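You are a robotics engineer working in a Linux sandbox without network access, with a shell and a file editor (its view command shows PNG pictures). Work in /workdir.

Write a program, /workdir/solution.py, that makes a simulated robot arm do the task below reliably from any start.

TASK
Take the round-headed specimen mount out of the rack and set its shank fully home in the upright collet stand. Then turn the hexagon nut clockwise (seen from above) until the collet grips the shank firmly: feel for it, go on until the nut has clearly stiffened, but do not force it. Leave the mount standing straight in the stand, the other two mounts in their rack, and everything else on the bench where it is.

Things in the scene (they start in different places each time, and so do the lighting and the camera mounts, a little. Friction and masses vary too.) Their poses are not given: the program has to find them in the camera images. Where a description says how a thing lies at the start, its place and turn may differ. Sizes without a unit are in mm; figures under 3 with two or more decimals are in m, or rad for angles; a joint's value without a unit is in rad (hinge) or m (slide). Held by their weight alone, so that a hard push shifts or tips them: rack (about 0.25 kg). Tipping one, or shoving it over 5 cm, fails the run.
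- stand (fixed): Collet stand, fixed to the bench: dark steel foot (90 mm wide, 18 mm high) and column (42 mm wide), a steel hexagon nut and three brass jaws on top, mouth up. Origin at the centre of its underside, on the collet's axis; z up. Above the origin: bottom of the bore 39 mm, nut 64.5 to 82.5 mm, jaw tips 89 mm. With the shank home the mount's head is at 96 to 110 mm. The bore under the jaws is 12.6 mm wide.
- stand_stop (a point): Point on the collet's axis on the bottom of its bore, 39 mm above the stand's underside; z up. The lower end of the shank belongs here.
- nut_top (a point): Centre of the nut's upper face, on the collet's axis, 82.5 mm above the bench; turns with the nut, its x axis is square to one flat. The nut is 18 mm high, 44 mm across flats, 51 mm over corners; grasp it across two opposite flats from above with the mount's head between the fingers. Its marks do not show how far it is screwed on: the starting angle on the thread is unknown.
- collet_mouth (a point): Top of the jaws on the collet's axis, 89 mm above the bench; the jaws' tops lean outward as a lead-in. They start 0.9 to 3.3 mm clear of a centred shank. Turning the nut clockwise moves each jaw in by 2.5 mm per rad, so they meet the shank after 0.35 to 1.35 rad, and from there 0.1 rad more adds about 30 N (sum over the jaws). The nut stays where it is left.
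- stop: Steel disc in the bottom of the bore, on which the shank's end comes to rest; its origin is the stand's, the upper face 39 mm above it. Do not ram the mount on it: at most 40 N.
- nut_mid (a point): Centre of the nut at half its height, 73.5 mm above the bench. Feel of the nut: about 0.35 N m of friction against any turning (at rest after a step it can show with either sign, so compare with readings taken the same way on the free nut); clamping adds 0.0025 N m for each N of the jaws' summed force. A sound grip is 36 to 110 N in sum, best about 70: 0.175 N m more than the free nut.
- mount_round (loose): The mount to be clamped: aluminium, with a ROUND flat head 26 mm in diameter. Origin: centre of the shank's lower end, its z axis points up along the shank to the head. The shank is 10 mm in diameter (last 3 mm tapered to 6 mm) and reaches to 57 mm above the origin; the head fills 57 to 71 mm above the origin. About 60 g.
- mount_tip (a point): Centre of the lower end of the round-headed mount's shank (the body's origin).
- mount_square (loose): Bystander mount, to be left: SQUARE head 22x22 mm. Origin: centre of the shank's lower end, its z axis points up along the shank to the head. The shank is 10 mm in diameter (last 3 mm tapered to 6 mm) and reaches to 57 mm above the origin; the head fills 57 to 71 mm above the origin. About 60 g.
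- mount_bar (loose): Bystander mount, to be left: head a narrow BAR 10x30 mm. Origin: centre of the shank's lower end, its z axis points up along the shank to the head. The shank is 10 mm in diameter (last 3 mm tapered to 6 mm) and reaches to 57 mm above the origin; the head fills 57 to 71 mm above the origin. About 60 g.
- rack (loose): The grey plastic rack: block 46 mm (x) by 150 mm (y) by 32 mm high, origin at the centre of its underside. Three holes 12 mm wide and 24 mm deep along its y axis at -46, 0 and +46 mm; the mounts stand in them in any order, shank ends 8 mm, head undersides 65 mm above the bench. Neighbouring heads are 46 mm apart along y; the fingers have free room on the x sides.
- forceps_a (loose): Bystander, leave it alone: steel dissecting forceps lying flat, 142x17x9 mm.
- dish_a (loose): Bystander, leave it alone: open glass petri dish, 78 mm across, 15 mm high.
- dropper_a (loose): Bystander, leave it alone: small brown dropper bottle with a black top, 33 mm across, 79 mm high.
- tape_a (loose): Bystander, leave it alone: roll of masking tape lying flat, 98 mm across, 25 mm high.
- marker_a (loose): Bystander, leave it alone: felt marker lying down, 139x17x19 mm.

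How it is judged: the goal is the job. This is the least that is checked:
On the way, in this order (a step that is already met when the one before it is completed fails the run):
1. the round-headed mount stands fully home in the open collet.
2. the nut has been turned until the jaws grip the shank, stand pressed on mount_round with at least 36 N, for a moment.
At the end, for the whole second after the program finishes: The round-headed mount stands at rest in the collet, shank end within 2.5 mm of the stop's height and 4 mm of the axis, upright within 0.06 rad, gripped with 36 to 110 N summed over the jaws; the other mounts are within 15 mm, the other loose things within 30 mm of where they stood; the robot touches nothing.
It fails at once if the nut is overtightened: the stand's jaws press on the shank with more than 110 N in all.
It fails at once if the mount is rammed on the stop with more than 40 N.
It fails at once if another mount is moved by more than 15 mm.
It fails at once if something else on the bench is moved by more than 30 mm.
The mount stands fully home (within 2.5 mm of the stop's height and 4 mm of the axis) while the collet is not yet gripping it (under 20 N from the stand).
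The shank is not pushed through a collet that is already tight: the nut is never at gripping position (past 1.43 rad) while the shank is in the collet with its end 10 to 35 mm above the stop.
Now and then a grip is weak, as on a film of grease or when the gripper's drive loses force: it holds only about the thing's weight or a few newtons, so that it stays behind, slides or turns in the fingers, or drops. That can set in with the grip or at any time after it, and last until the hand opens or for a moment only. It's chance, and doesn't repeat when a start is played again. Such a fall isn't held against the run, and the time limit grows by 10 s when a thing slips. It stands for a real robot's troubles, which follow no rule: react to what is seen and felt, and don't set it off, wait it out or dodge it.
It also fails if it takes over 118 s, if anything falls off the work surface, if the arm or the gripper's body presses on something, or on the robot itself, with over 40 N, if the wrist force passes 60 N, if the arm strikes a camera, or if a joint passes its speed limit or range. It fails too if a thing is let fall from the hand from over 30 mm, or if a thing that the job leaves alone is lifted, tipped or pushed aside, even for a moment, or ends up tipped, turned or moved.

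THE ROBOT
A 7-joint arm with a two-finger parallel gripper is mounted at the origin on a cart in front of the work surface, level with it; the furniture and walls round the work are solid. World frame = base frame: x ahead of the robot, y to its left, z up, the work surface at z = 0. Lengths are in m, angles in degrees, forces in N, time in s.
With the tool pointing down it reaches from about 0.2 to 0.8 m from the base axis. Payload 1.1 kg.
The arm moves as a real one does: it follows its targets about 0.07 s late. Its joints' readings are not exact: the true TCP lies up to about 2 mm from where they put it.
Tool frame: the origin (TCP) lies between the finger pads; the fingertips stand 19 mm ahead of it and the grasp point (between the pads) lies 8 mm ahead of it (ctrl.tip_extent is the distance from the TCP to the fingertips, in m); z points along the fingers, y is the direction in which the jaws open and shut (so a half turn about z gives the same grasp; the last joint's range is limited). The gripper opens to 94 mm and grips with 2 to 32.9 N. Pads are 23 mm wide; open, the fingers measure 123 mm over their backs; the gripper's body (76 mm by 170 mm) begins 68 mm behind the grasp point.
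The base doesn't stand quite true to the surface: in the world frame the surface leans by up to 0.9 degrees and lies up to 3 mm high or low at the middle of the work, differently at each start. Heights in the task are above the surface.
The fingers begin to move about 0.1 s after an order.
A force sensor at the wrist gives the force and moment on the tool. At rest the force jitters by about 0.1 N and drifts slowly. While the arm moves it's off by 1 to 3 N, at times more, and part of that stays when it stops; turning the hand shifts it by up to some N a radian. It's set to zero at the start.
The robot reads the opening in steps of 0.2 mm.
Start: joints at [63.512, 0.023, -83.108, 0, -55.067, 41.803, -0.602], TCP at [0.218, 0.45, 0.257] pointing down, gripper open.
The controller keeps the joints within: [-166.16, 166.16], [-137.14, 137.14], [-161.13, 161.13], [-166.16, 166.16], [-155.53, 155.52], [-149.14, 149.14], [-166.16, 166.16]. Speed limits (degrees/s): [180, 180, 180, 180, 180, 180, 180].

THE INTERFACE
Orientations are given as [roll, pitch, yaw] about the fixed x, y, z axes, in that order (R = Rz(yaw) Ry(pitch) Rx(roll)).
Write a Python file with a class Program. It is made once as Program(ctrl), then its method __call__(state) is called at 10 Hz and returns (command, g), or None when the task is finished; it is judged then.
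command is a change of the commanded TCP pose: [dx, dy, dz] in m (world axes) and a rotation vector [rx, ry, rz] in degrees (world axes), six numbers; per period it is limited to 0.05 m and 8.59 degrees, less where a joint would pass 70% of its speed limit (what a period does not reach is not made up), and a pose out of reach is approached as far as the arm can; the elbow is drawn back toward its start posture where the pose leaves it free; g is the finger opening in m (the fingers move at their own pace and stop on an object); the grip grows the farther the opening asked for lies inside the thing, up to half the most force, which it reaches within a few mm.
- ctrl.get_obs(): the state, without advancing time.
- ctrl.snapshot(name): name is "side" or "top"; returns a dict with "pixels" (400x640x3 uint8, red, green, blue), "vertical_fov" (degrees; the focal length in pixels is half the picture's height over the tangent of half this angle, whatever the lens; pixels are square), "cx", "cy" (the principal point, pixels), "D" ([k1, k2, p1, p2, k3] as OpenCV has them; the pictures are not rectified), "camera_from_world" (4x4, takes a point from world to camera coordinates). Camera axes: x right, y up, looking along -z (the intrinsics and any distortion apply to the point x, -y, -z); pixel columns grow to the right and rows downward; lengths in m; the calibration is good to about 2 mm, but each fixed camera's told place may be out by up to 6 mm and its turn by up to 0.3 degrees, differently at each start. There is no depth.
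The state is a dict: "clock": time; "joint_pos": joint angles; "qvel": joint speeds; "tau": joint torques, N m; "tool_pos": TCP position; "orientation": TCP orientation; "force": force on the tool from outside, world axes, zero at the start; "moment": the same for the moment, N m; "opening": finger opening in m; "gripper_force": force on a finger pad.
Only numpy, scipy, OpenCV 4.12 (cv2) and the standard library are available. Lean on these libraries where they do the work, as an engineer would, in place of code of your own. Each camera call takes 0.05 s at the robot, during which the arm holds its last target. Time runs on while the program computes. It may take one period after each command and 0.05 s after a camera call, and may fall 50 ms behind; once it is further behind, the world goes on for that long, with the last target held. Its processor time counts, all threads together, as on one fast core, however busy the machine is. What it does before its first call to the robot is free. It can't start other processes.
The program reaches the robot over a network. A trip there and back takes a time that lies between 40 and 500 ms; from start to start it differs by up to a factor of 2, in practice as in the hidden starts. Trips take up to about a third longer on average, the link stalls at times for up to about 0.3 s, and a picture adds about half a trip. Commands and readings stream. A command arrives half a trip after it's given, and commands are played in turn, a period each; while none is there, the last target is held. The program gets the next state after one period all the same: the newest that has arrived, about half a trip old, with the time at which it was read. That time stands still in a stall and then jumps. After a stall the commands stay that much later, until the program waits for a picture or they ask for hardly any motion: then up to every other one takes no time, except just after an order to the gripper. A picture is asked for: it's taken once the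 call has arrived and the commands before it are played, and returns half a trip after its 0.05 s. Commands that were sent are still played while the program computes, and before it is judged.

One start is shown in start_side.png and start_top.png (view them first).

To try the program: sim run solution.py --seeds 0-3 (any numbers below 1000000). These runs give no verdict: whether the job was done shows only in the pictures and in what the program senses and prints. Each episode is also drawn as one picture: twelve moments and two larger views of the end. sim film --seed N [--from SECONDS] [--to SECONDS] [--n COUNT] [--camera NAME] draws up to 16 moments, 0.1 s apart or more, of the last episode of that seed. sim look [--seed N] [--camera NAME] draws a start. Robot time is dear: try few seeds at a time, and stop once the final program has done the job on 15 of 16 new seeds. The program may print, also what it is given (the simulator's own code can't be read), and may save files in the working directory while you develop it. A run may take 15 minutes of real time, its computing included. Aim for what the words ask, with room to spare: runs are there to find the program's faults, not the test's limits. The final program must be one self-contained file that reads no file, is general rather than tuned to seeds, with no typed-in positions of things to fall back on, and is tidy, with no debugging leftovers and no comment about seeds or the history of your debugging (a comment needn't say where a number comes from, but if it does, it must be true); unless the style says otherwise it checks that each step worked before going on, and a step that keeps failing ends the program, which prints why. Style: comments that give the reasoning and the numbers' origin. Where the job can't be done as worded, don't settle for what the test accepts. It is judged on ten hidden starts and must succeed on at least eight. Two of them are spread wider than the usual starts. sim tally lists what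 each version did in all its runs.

View /workdir/start_side.png

View /workdir/start_top.png

```bash
cd /workdir; ls -la; sim --help; sim run --help; sim look --help; sim film --help; nproc; python3 -c "import cv2,scipy,numpy;print(cv2.__version__,scipy.__version__,numpy.__version__)"; python3 -c "import matplotlib"
```

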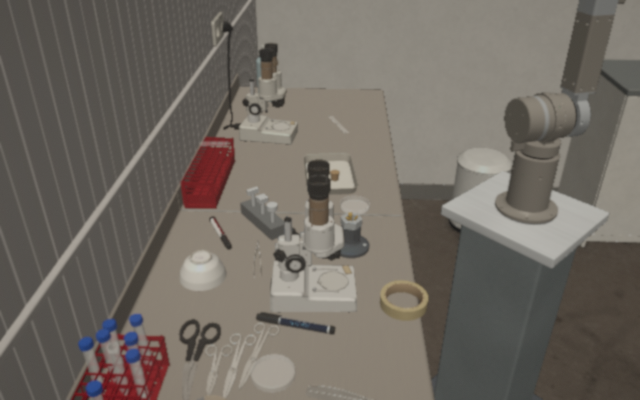

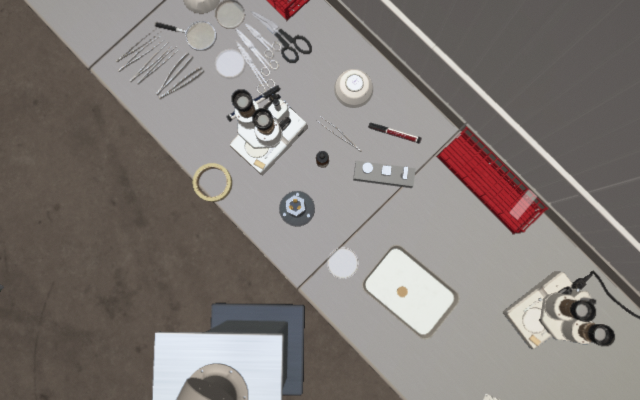

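```text
total 596
drwxr-xr-x  3 agent agent   4096 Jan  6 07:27 .
drwxr-xr-x 23 root  root    4096 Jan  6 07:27 ..
drwxr-xr-x  2 agent agent   4096 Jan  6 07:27 pics
-rw-r--r--  1 agent agent 267237 Jan  1  1970 start_side.png
-rw-r--r--  1 agent agent 325370 Jan  1  1970 start_top.png
usage: sim [-h] {run,look,film,tally} ...

positional arguments:
  {run,look,film,tally}

options:
  -h, --help            show this help message and exit
usage: sim run [-h] [--seeds SEEDS] [--film] program

positional arguments:
  program

options:
  -h, --help     show this help message and exit
  --seeds SEEDS
  --film
usage: sim look [-h] [--seed SEED] [--camera CAMERA]

options:
  -h, --help       show this help message and exit
  --seed SEED
  --camera CAMERA
usage: sim film [-h] [--seed SEED] [--from START] [--to STOP] [--n N]
                [--camera CAMERA]

options:
  -h, --help       show this help message and exit
  --seed SEED
  --from START
  --to STOP
  --n N
  --camera CAMERA
4
4.12.0 1.16.1 2.3.5
Traceback (most recent call last):
  File "<string>", line 1, in <module>
    import matplotlib
ModuleNotFoundError: No module named 'matplotlib'
```

```bash
cd /workdir; for s in 0 1 2 3; do sim look --seed $s; done; ls pics; sim tally
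```

```text
picture: /workdir/pics/look_1.png
picture: /workdir/pics/look_2.png
picture: /workdir/pics/look_3.png
picture: /workdir/pics/look_4.png
look_1.png
look_2.png
look_3.png
look_4.png
no runs yet
```

View /workdir/pics/look_1.png

View /workdir/pics/look_2.png

View /workdir/pics/look_3.png

View /workdir/pics/look_4.png

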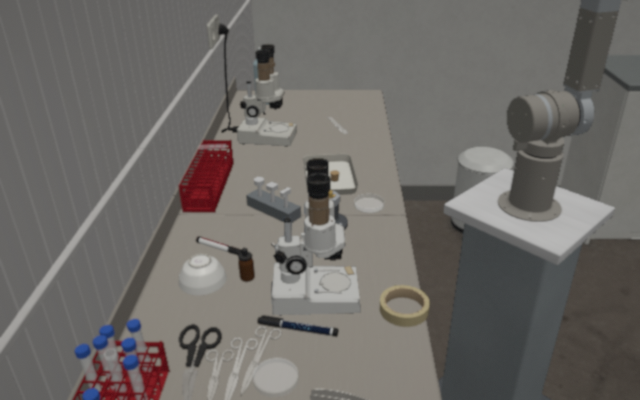

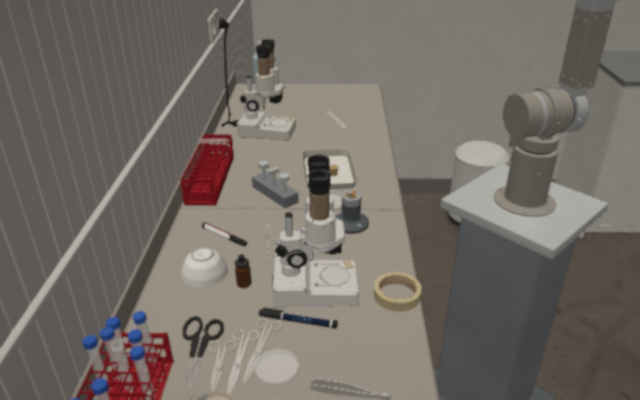

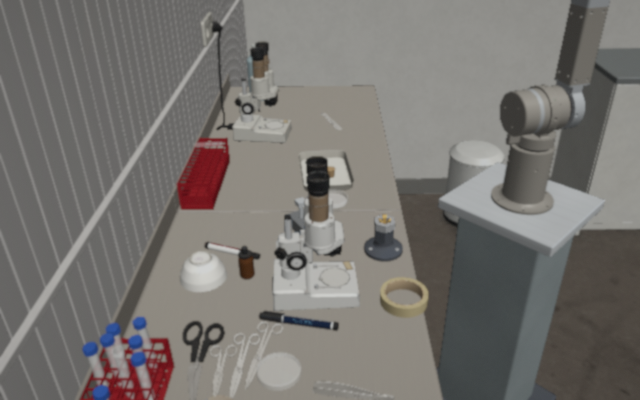

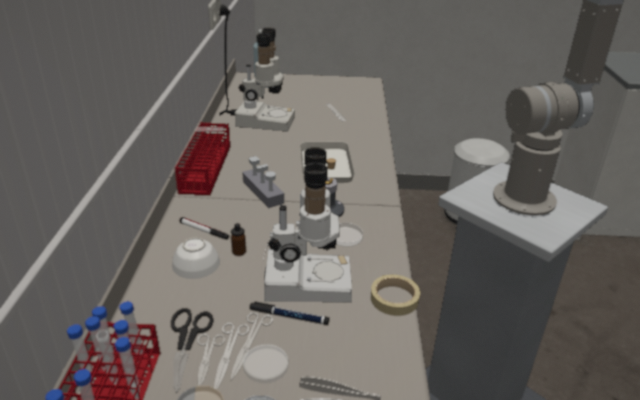

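```bash
cd /workdir; mkdir -p data dev; cat > dev/cap.py <<'E'
import numpy as np, pickle, time, os
class Program:
    def __init__(s, ctrl):
        s.c=ctrl
    def __call__(s, st):
        d={'st':st}
        for n in ('top','side'):
            d[n]=s.c.snapshot(n)
        d['top2']=s.c.snapshot('top')
        print(st, s.c.tip_extent, [a for a in dir(s.c) if not a.startswith('_')])
        for n in ('top','side'):
            print({k:v for k,v in d[n].items() if k!='pixels'})
        print(s.c.get_obs()['clock'])
        pickle.dump(d,open('/workdir/data/cap_%d.pkl'%int(time.time()*1000),'wb'))
        return None
E
time sim run dev/cap.py --seeds 0-1; ls data pics
```

```text
seed 0: ran (2.23 s)
  peaks (forces smoothed over 0.04 s; joint_speed as a share of its limit): {'wrist_N': 0.01, 'joint_speed': 0.0}
  printed:
    {'clock': 0.0, 'joint_pos': array([ 6.35118050e+01,  5.60062404e-02, -8.31647541e+01,  5.54146827e-03,
           -5.50796548e+01,  4.18010685e+01, -6.00291833e-01]), 'qvel': array([-0.1335046 , -0.05397439, -0.10549473,  0.00190667,  0.06839621,
            0.19842847,  0.0359836 ]), 'tau': array([-5.58658615e-02, -2.05488845e+01,  2.05597156e+01, -4.45729643e-01,
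            1.33194138e+00,  8.15278241e-03,  7.98443091e-03]), 'tool_pos': array([0.21807563, 0.44949311, 0.25668723]), 'orientation': array([ 1.79993434e+02, -1.01420352e-01, -1.15887238e+02]), 'force': array([0., 0., 0.]), 'moment': array([-0.00253442, -0.00163936, -0.00381217]), 'gripper_force': 0.0, 'opening': 0.09405} 0.019 ['PlanningError', 'get_obs', 'snapshot', 'tip_extent']
    {'vertical_fov': 39.53803327762013, 'cx': 325.4994260547061, 'cy': 198.36110471678953, 'D': array([-0.04761848,  0.        ,  0.        ,  0.        ,  0.        ]), 'camera_from_world': array([[ 0.00264854, -0.99997613, -0.00638135, -0.26595503],
           [ 0.99253968,  0.00185089,  0.12190803, -0.49027636],
           [-0.1218933 , -0.00665662,  0.99252089, -1.34060982],
           [ 0.        ,  0.        ,  0.        ,  1.        ]])}
    {'vertical_fov': 39.29298943850435, 'cx': 318.5350394424015, 'cy': 198.45528627968557, 'D': array([-0.01576989,  0.        ,  0.        ,  0.        ,  0.        ]), 'camera_from_world': array([[-0.72991565,  0.68352123, -0.00467736,  0.54186791],
           [-0.34990606, -0.36776033,  0.86157883, -0.02074931],
           [ 0.58718727,  0.63051651,  0.50760224, -1.45289073],
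           [ 0.        ,  0.        ,  0.        ,  1.        ]])}
    0.8583
seed 1: ran (2.49 s)
  peaks (forces smoothed over 0.04 s; joint_speed as a share of its limit): {'wrist_N': 0.02, 'joint_speed': 0.0}
  printed:
    {'clock': 0.0, 'joint_pos': array([ 6.35130250e+01,  5.62448575e-02, -8.31664224e+01,  4.97262828e-03,
           -5.50795173e+01,  4.18038097e+01, -6.01936956e-01]), 'qvel': array([-0.11648058, -0.0092749 ,  0.11150181,  0.12121831,  0.06226825,
            0.06236115,  0.05331564]), 'tau': array([-1.98964097e-01, -2.01723170e+01,  1.58125597e+01, -4.56446067e-01,
            1.37814058e+00, -9.56478586e-03,  7.91933038e-03]), 'tool_pos': array([0.21805969, 0.44947656, 0.25667089]), 'orientation': array([ 1.79993949e+02, -1.05936456e-01, -1.15884441e+02]), 'force': array([0., 0., 0.]), 'moment': array([ 0.00376188, -0.00860702,  0.00254647]), 'gripper_force': 0.0, 'opening': 0.09405} 0.019 ['PlanningError', 'get_obs', 'snapshot', 'tip_extent']
    {'vertical_fov': 39.53803327762013, 'cx': 325.4994260547061, 'cy': 198.36110471678953, 'D': array([-0.04761848,  0.        ,  0.        ,  0.        ,  0.        ]), 'camera_from_world': array([[-0.01916295, -0.99979939,  0.00582717, -0.27340655],
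           [ 0.99616989, -0.01859542,  0.08543867, -0.46240646],
           [-0.08531317,  0.00744211,  0.99632639, -1.34682576],
           [ 0.        ,  0.        ,  0.        ,  1.        ]])}
    {'vertical_fov': 39.29298943850435, 'cx': 318.5350394424015, 'cy': 198.45528627968557, 'D': array([-0.01576989,  0.        ,  0.        ,  0.        ,  0.        ]), 'camera_from_world': array([[-7.26285512e-01,  6.87393049e-01,  3.89043795e-04,
             5.42787099e-01],
           [-3.48940673e-01, -3.69171125e-01,  8.61366987e-01,
            -1.00231100e-02],
           [ 5.92241303e-01,  6.25462610e-01,  5.07983033e-01,
            -1.48177377e+00],
           [ 0.00000000e+00,  0.00000000e+00,  0.00000000e+00,
             1.00000000e+00]])}
    1.075
2 run
data:
cap_1799220776386.pkl
cap_1799220777044.pkl

pics:
look_1.png
look_2.png
look_3.png
look_4.png

real	0m15.015s
user	0m0.051s
sys	0m0.022s
```

```bash
cd /workdir; sed -i '/print/d; /for n in (.top.,.side.):$/{x;s/^/x/;/xx/{x;d};x}' dev/cap.py; cat dev/cap.py; sim run dev/cap.py --seeds 2-19 | grep -c ran; cat > dev/v.py <<'E'
import pickle,glob,cv2,numpy as np
fs=sorted(glob.glob('data/cap_*.pkl'))
ims=[]
for f in fs:
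    d=pickle.load(open(f,'rb'))
    T=d['top']['camera_from_world']; print(np.round(-T[:3,:3].T@T[:3,3],3), np.round(-d['side']['camera_from_world'][:3,:3].T@d['side']['camera_from_world'][:3,3],3), np.std(d['top']['pixels'].astype(float)-d['top2']['pixels']))
    ims.append(cv2.resize(d['top']['pixels'][80:320,200:480,::-1],None,fx=1.5,fy=1.5,interpolation=cv2.INTER_CUBIC))
cv2.imwrite('pics/m.png',np.vstack([np.hstack(ims[i*4:i*4+4]) for i in range(len(ims)//4)]))
E
python3 dev/v.py
```

View /workdir/pics/m.png

```text
import numpy as np, pickle, time, os
class Program:
    def __init__(s, ctrl):
        s.c=ctrl
    def __call__(s, st):
        d={'st':st}
        for n in ('top','side'):
            d[n]=s.c.snapshot(n)
        d['top2']=s.c.snapshot('top')
        pickle.dump(d,open('/workdir/data/cap_%d.pkl'%int(time.time()*1000),'wb'))
        return None
18
[ 0.324 -0.274  1.389] [1.241 0.538 0.758] 1.0373705901783201
[ 0.34  -0.272  1.383] [1.268 0.55  0.761] 1.05623728034051
[ 0.306 -0.295  1.409] [1.262 0.536 0.777] 1.0326901855277864
[ 0.304 -0.287  1.4  ] [1.229 0.539 0.776] 1.0512281898488909
[ 0.299 -0.292  1.408] [1.271 0.53  0.766] 1.0767469234067828
[ 0.337 -0.27   1.382] [1.256 0.553 0.767] 1.0679767398841258
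[ 0.322 -0.296  1.411] [1.252 0.537 0.77 ] 1.0642374160257997
[ 0.314 -0.28   1.377] [1.237 0.516 0.759] 1.06617503135397
[ 0.31  -0.272  1.408] [1.266 0.529 0.743] 1.066198362208406
[ 0.306 -0.266  1.401] [1.273 0.554 0.759] 1.0541889250444698
[ 0.327 -0.286  1.415] [1.263 0.56  0.747] 1.0170616350779957
[ 0.293 -0.269  1.376] [1.242 0.545 0.751] 1.0645512184796433
[ 0.291 -0.273  1.41 ] [1.257 0.537 0.772] 1.0701063622934042
[ 0.337 -0.295  1.389] [1.275 0.522 0.75 ] 1.0351281666386762
[ 0.29  -0.271  1.378] [1.269 0.563 0.754] 1.0333054928800791
[ 0.3   -0.307  1.375] [1.274 0.518 0.774] 1.042978676703664
[ 0.299 -0.272  1.414] [1.277 0.541 0.762] 1.0321754042825726
[ 0.316 -0.283  1.378] [1.249 0.515 0.781] 1.071395720232292
[ 0.277 -0.29   1.404] [1.236 0.54  0.796] 1.061035076360124
[ 0.293 -0.295  1.406] [1.242 0.553 0.765] 1.0538347488531368
```

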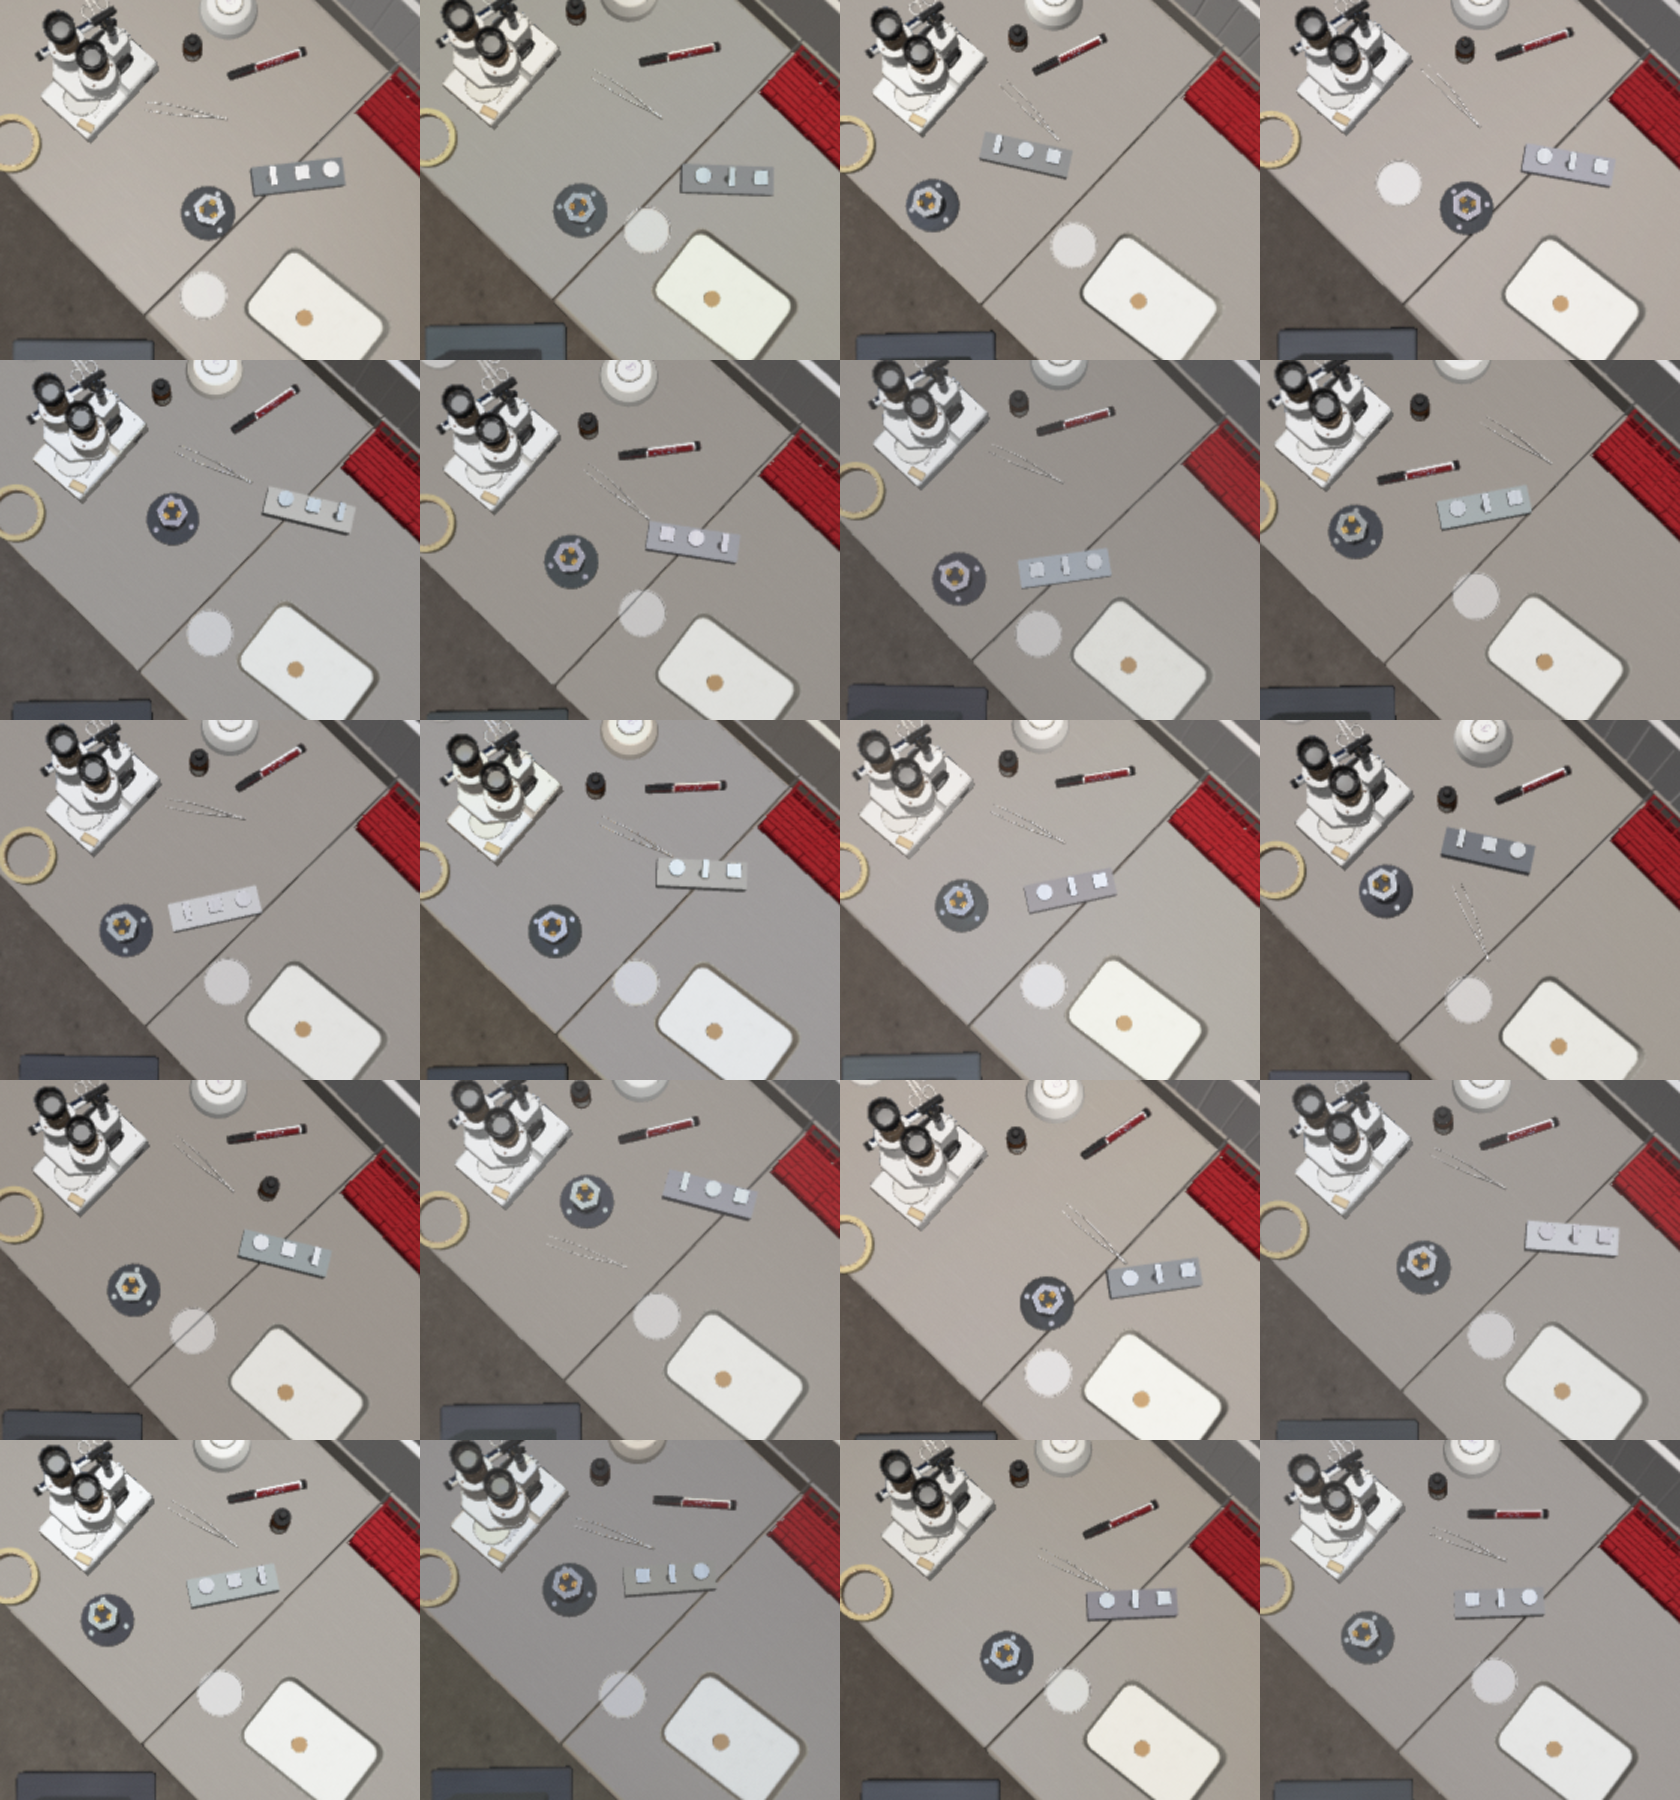

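```bash
cd /workdir; cat > dev/cam.py <<'E'
import pickle,glob,cv2,numpy as np
fs=sorted(glob.glob('/workdir/data/cap_*.pkl'))
def load(i): return pickle.load(open(fs[i],'rb'))
def proj(s,P):
    P=np.asarray(P,float);T=s['camera_from_world'];c=P@T[:3,:3].T+T[:3,3]
    x=c[...,0]/-c[...,2];y=c[...,1]/c[...,2];r=x*x+y*y;k=1+s['D'][0]*r
    f=200/np.tan(np.radians(s['vertical_fov']/2))
    return np.stack([f*x*k+s['cx'],f*y*k+s['cy']],-1)
def ray(s,uv):
    f=200/np.tan(np.radians(s['vertical_fov']/2))
    K=np.array([[f,0,s['cx']],[0,f,s['cy']],[0,0,1]])
    n=cv2.undistortPoints(np.array([[uv]],float),K,s['D'])[0,0]
    T=s['camera_from_world'];return -T[:3,:3].T@T[:3,3], T[:3,:3].T@np.array([n[0],-n[1],-1])
def back(s,uv,z):
    o,d=ray(s,uv);return o+d*(z-o[2])/d[2]
def tri(a,ua,b,ub):
    o1,d1=ray(a,ua);o2,d2=ray(b,ub);t=np.linalg.lstsq(np.c_[d1,-d2],o2-o1,rcond=None)[0]
    return o1+t[0]*d1,o2+t[1]*d2
E
cat > dev/v2.py <<'E'
from cam import *
st=[(208,212),(580,210),(932,205),(1466,208),(172,518),(571,561),(958,578),(1355,531),(126,930),(554,931),(961,905),(1385,891),(133,1289),(586,1201),(1046,1303),(1423,1267),(106,1620),(569,1589),(1006,1657),(1367,1637)]
rk=[(298,176),(727,180),(1025,155),(1568,166),(308,510),(692,541),(1064,568),(1484,507),(214,908),(701,874),(1070,891),(1487,851),(284,1253),(709,1195),(1154,1278),(1571,1238),(233,1586),(670,1578),(1132,1604),(1498,1602)]
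ims=[];GT=[]
for i in range(20):
    d=load(i);t=d['top']
    f=lambda p:((p[0]%420)/1.5+200,(p[1]%360)/1.5+80)
    a,b=f(st[i]),f(rk[i]);print(i,back(t,a,.018).round(3),back(t,b,.032).round(3));GT.append((back(t,a,.018),back(t,b,.032)))
    im=t['pixels'][...,::-1]
    A=im[int(a[1])-22:int(a[1])+22,int(a[0])-22:int(a[0])+22];B=im[int(b[1])-22:int(b[1])+22,int(b[0])-38:int(b[0])+38]
    ims.append(cv2.resize(np.hstack([A,B]),None,fx=5,fy=5,interpolation=cv2.INTER_CUBIC))
ims.append(ims[0]*0)
np.save('/workdir/data/gt.npy',GT)
cv2.imwrite('/workdir/pics/m.png',np.vstack([np.hstack(ims[i*3:i*3+3]) for i in range(7)]))
d=load(11)
cv2.imwrite('/workdir/pics/m2.png',np.hstack([cv2.resize(d['top']['pixels'][60:260,190:390,::-1],None,fx=4,fy=4,interpolation=cv2.INTER_CUBIC),cv2.resize(d['side']['pixels'][130:330,220:420,::-1],None,fx=4,fy=4,interpolation=cv2.INTER_CUBIC)]))
E
python3 dev/v2.py
```

View /workdir/pics/m.png

View /workdir/pics/m2.png

```text
0 [ 0.435 -0.297  0.018] [ 0.493 -0.445  0.032]
1 [ 0.405 -0.235  0.018] [ 0.449 -0.475  0.032]
2 [ 0.434 -0.114  0.018] [ 0.512 -0.273  0.032]
3 [ 0.42  -0.306  0.018] [ 0.486 -0.476  0.032]
4 [ 0.517 -0.254  0.018] [ 0.523 -0.481  0.032]
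5 [ 0.461 -0.222  0.018] [ 0.486 -0.421  0.032]
6 [ 0.398 -0.17   0.018] [ 0.418 -0.346  0.032]
7 [ 0.478 -0.15   0.018] [ 0.513 -0.362  0.032]
8 [ 0.427 -0.158  0.018] [ 0.464 -0.304  0.032]
9 [ 0.432 -0.199  0.018] [ 0.519 -0.445  0.032]
10 [ 0.465 -0.185  0.018] [ 0.482 -0.368  0.032]
11 [ 0.502 -0.171  0.018] [ 0.568 -0.338  0.032]
12 [ 0.425 -0.191  0.018] [ 0.49  -0.442  0.032]
13 [ 0.566 -0.232  0.018] [ 0.57  -0.435  0.032]
14 [ 0.418 -0.299  0.018] [ 0.453 -0.475  0.032]
15 [ 0.464 -0.228  0.018] [ 0.508 -0.47   0.032]
16 [ 0.464 -0.138  0.018] [ 0.519 -0.352  0.032]
17 [ 0.509 -0.21   0.018] [ 0.521 -0.375  0.032]
18 [ 0.415 -0.225  0.018] [ 0.5   -0.436  0.032]
19 [ 0.456 -0.14   0.018] [ 0.508 -0.36   0.032]
```

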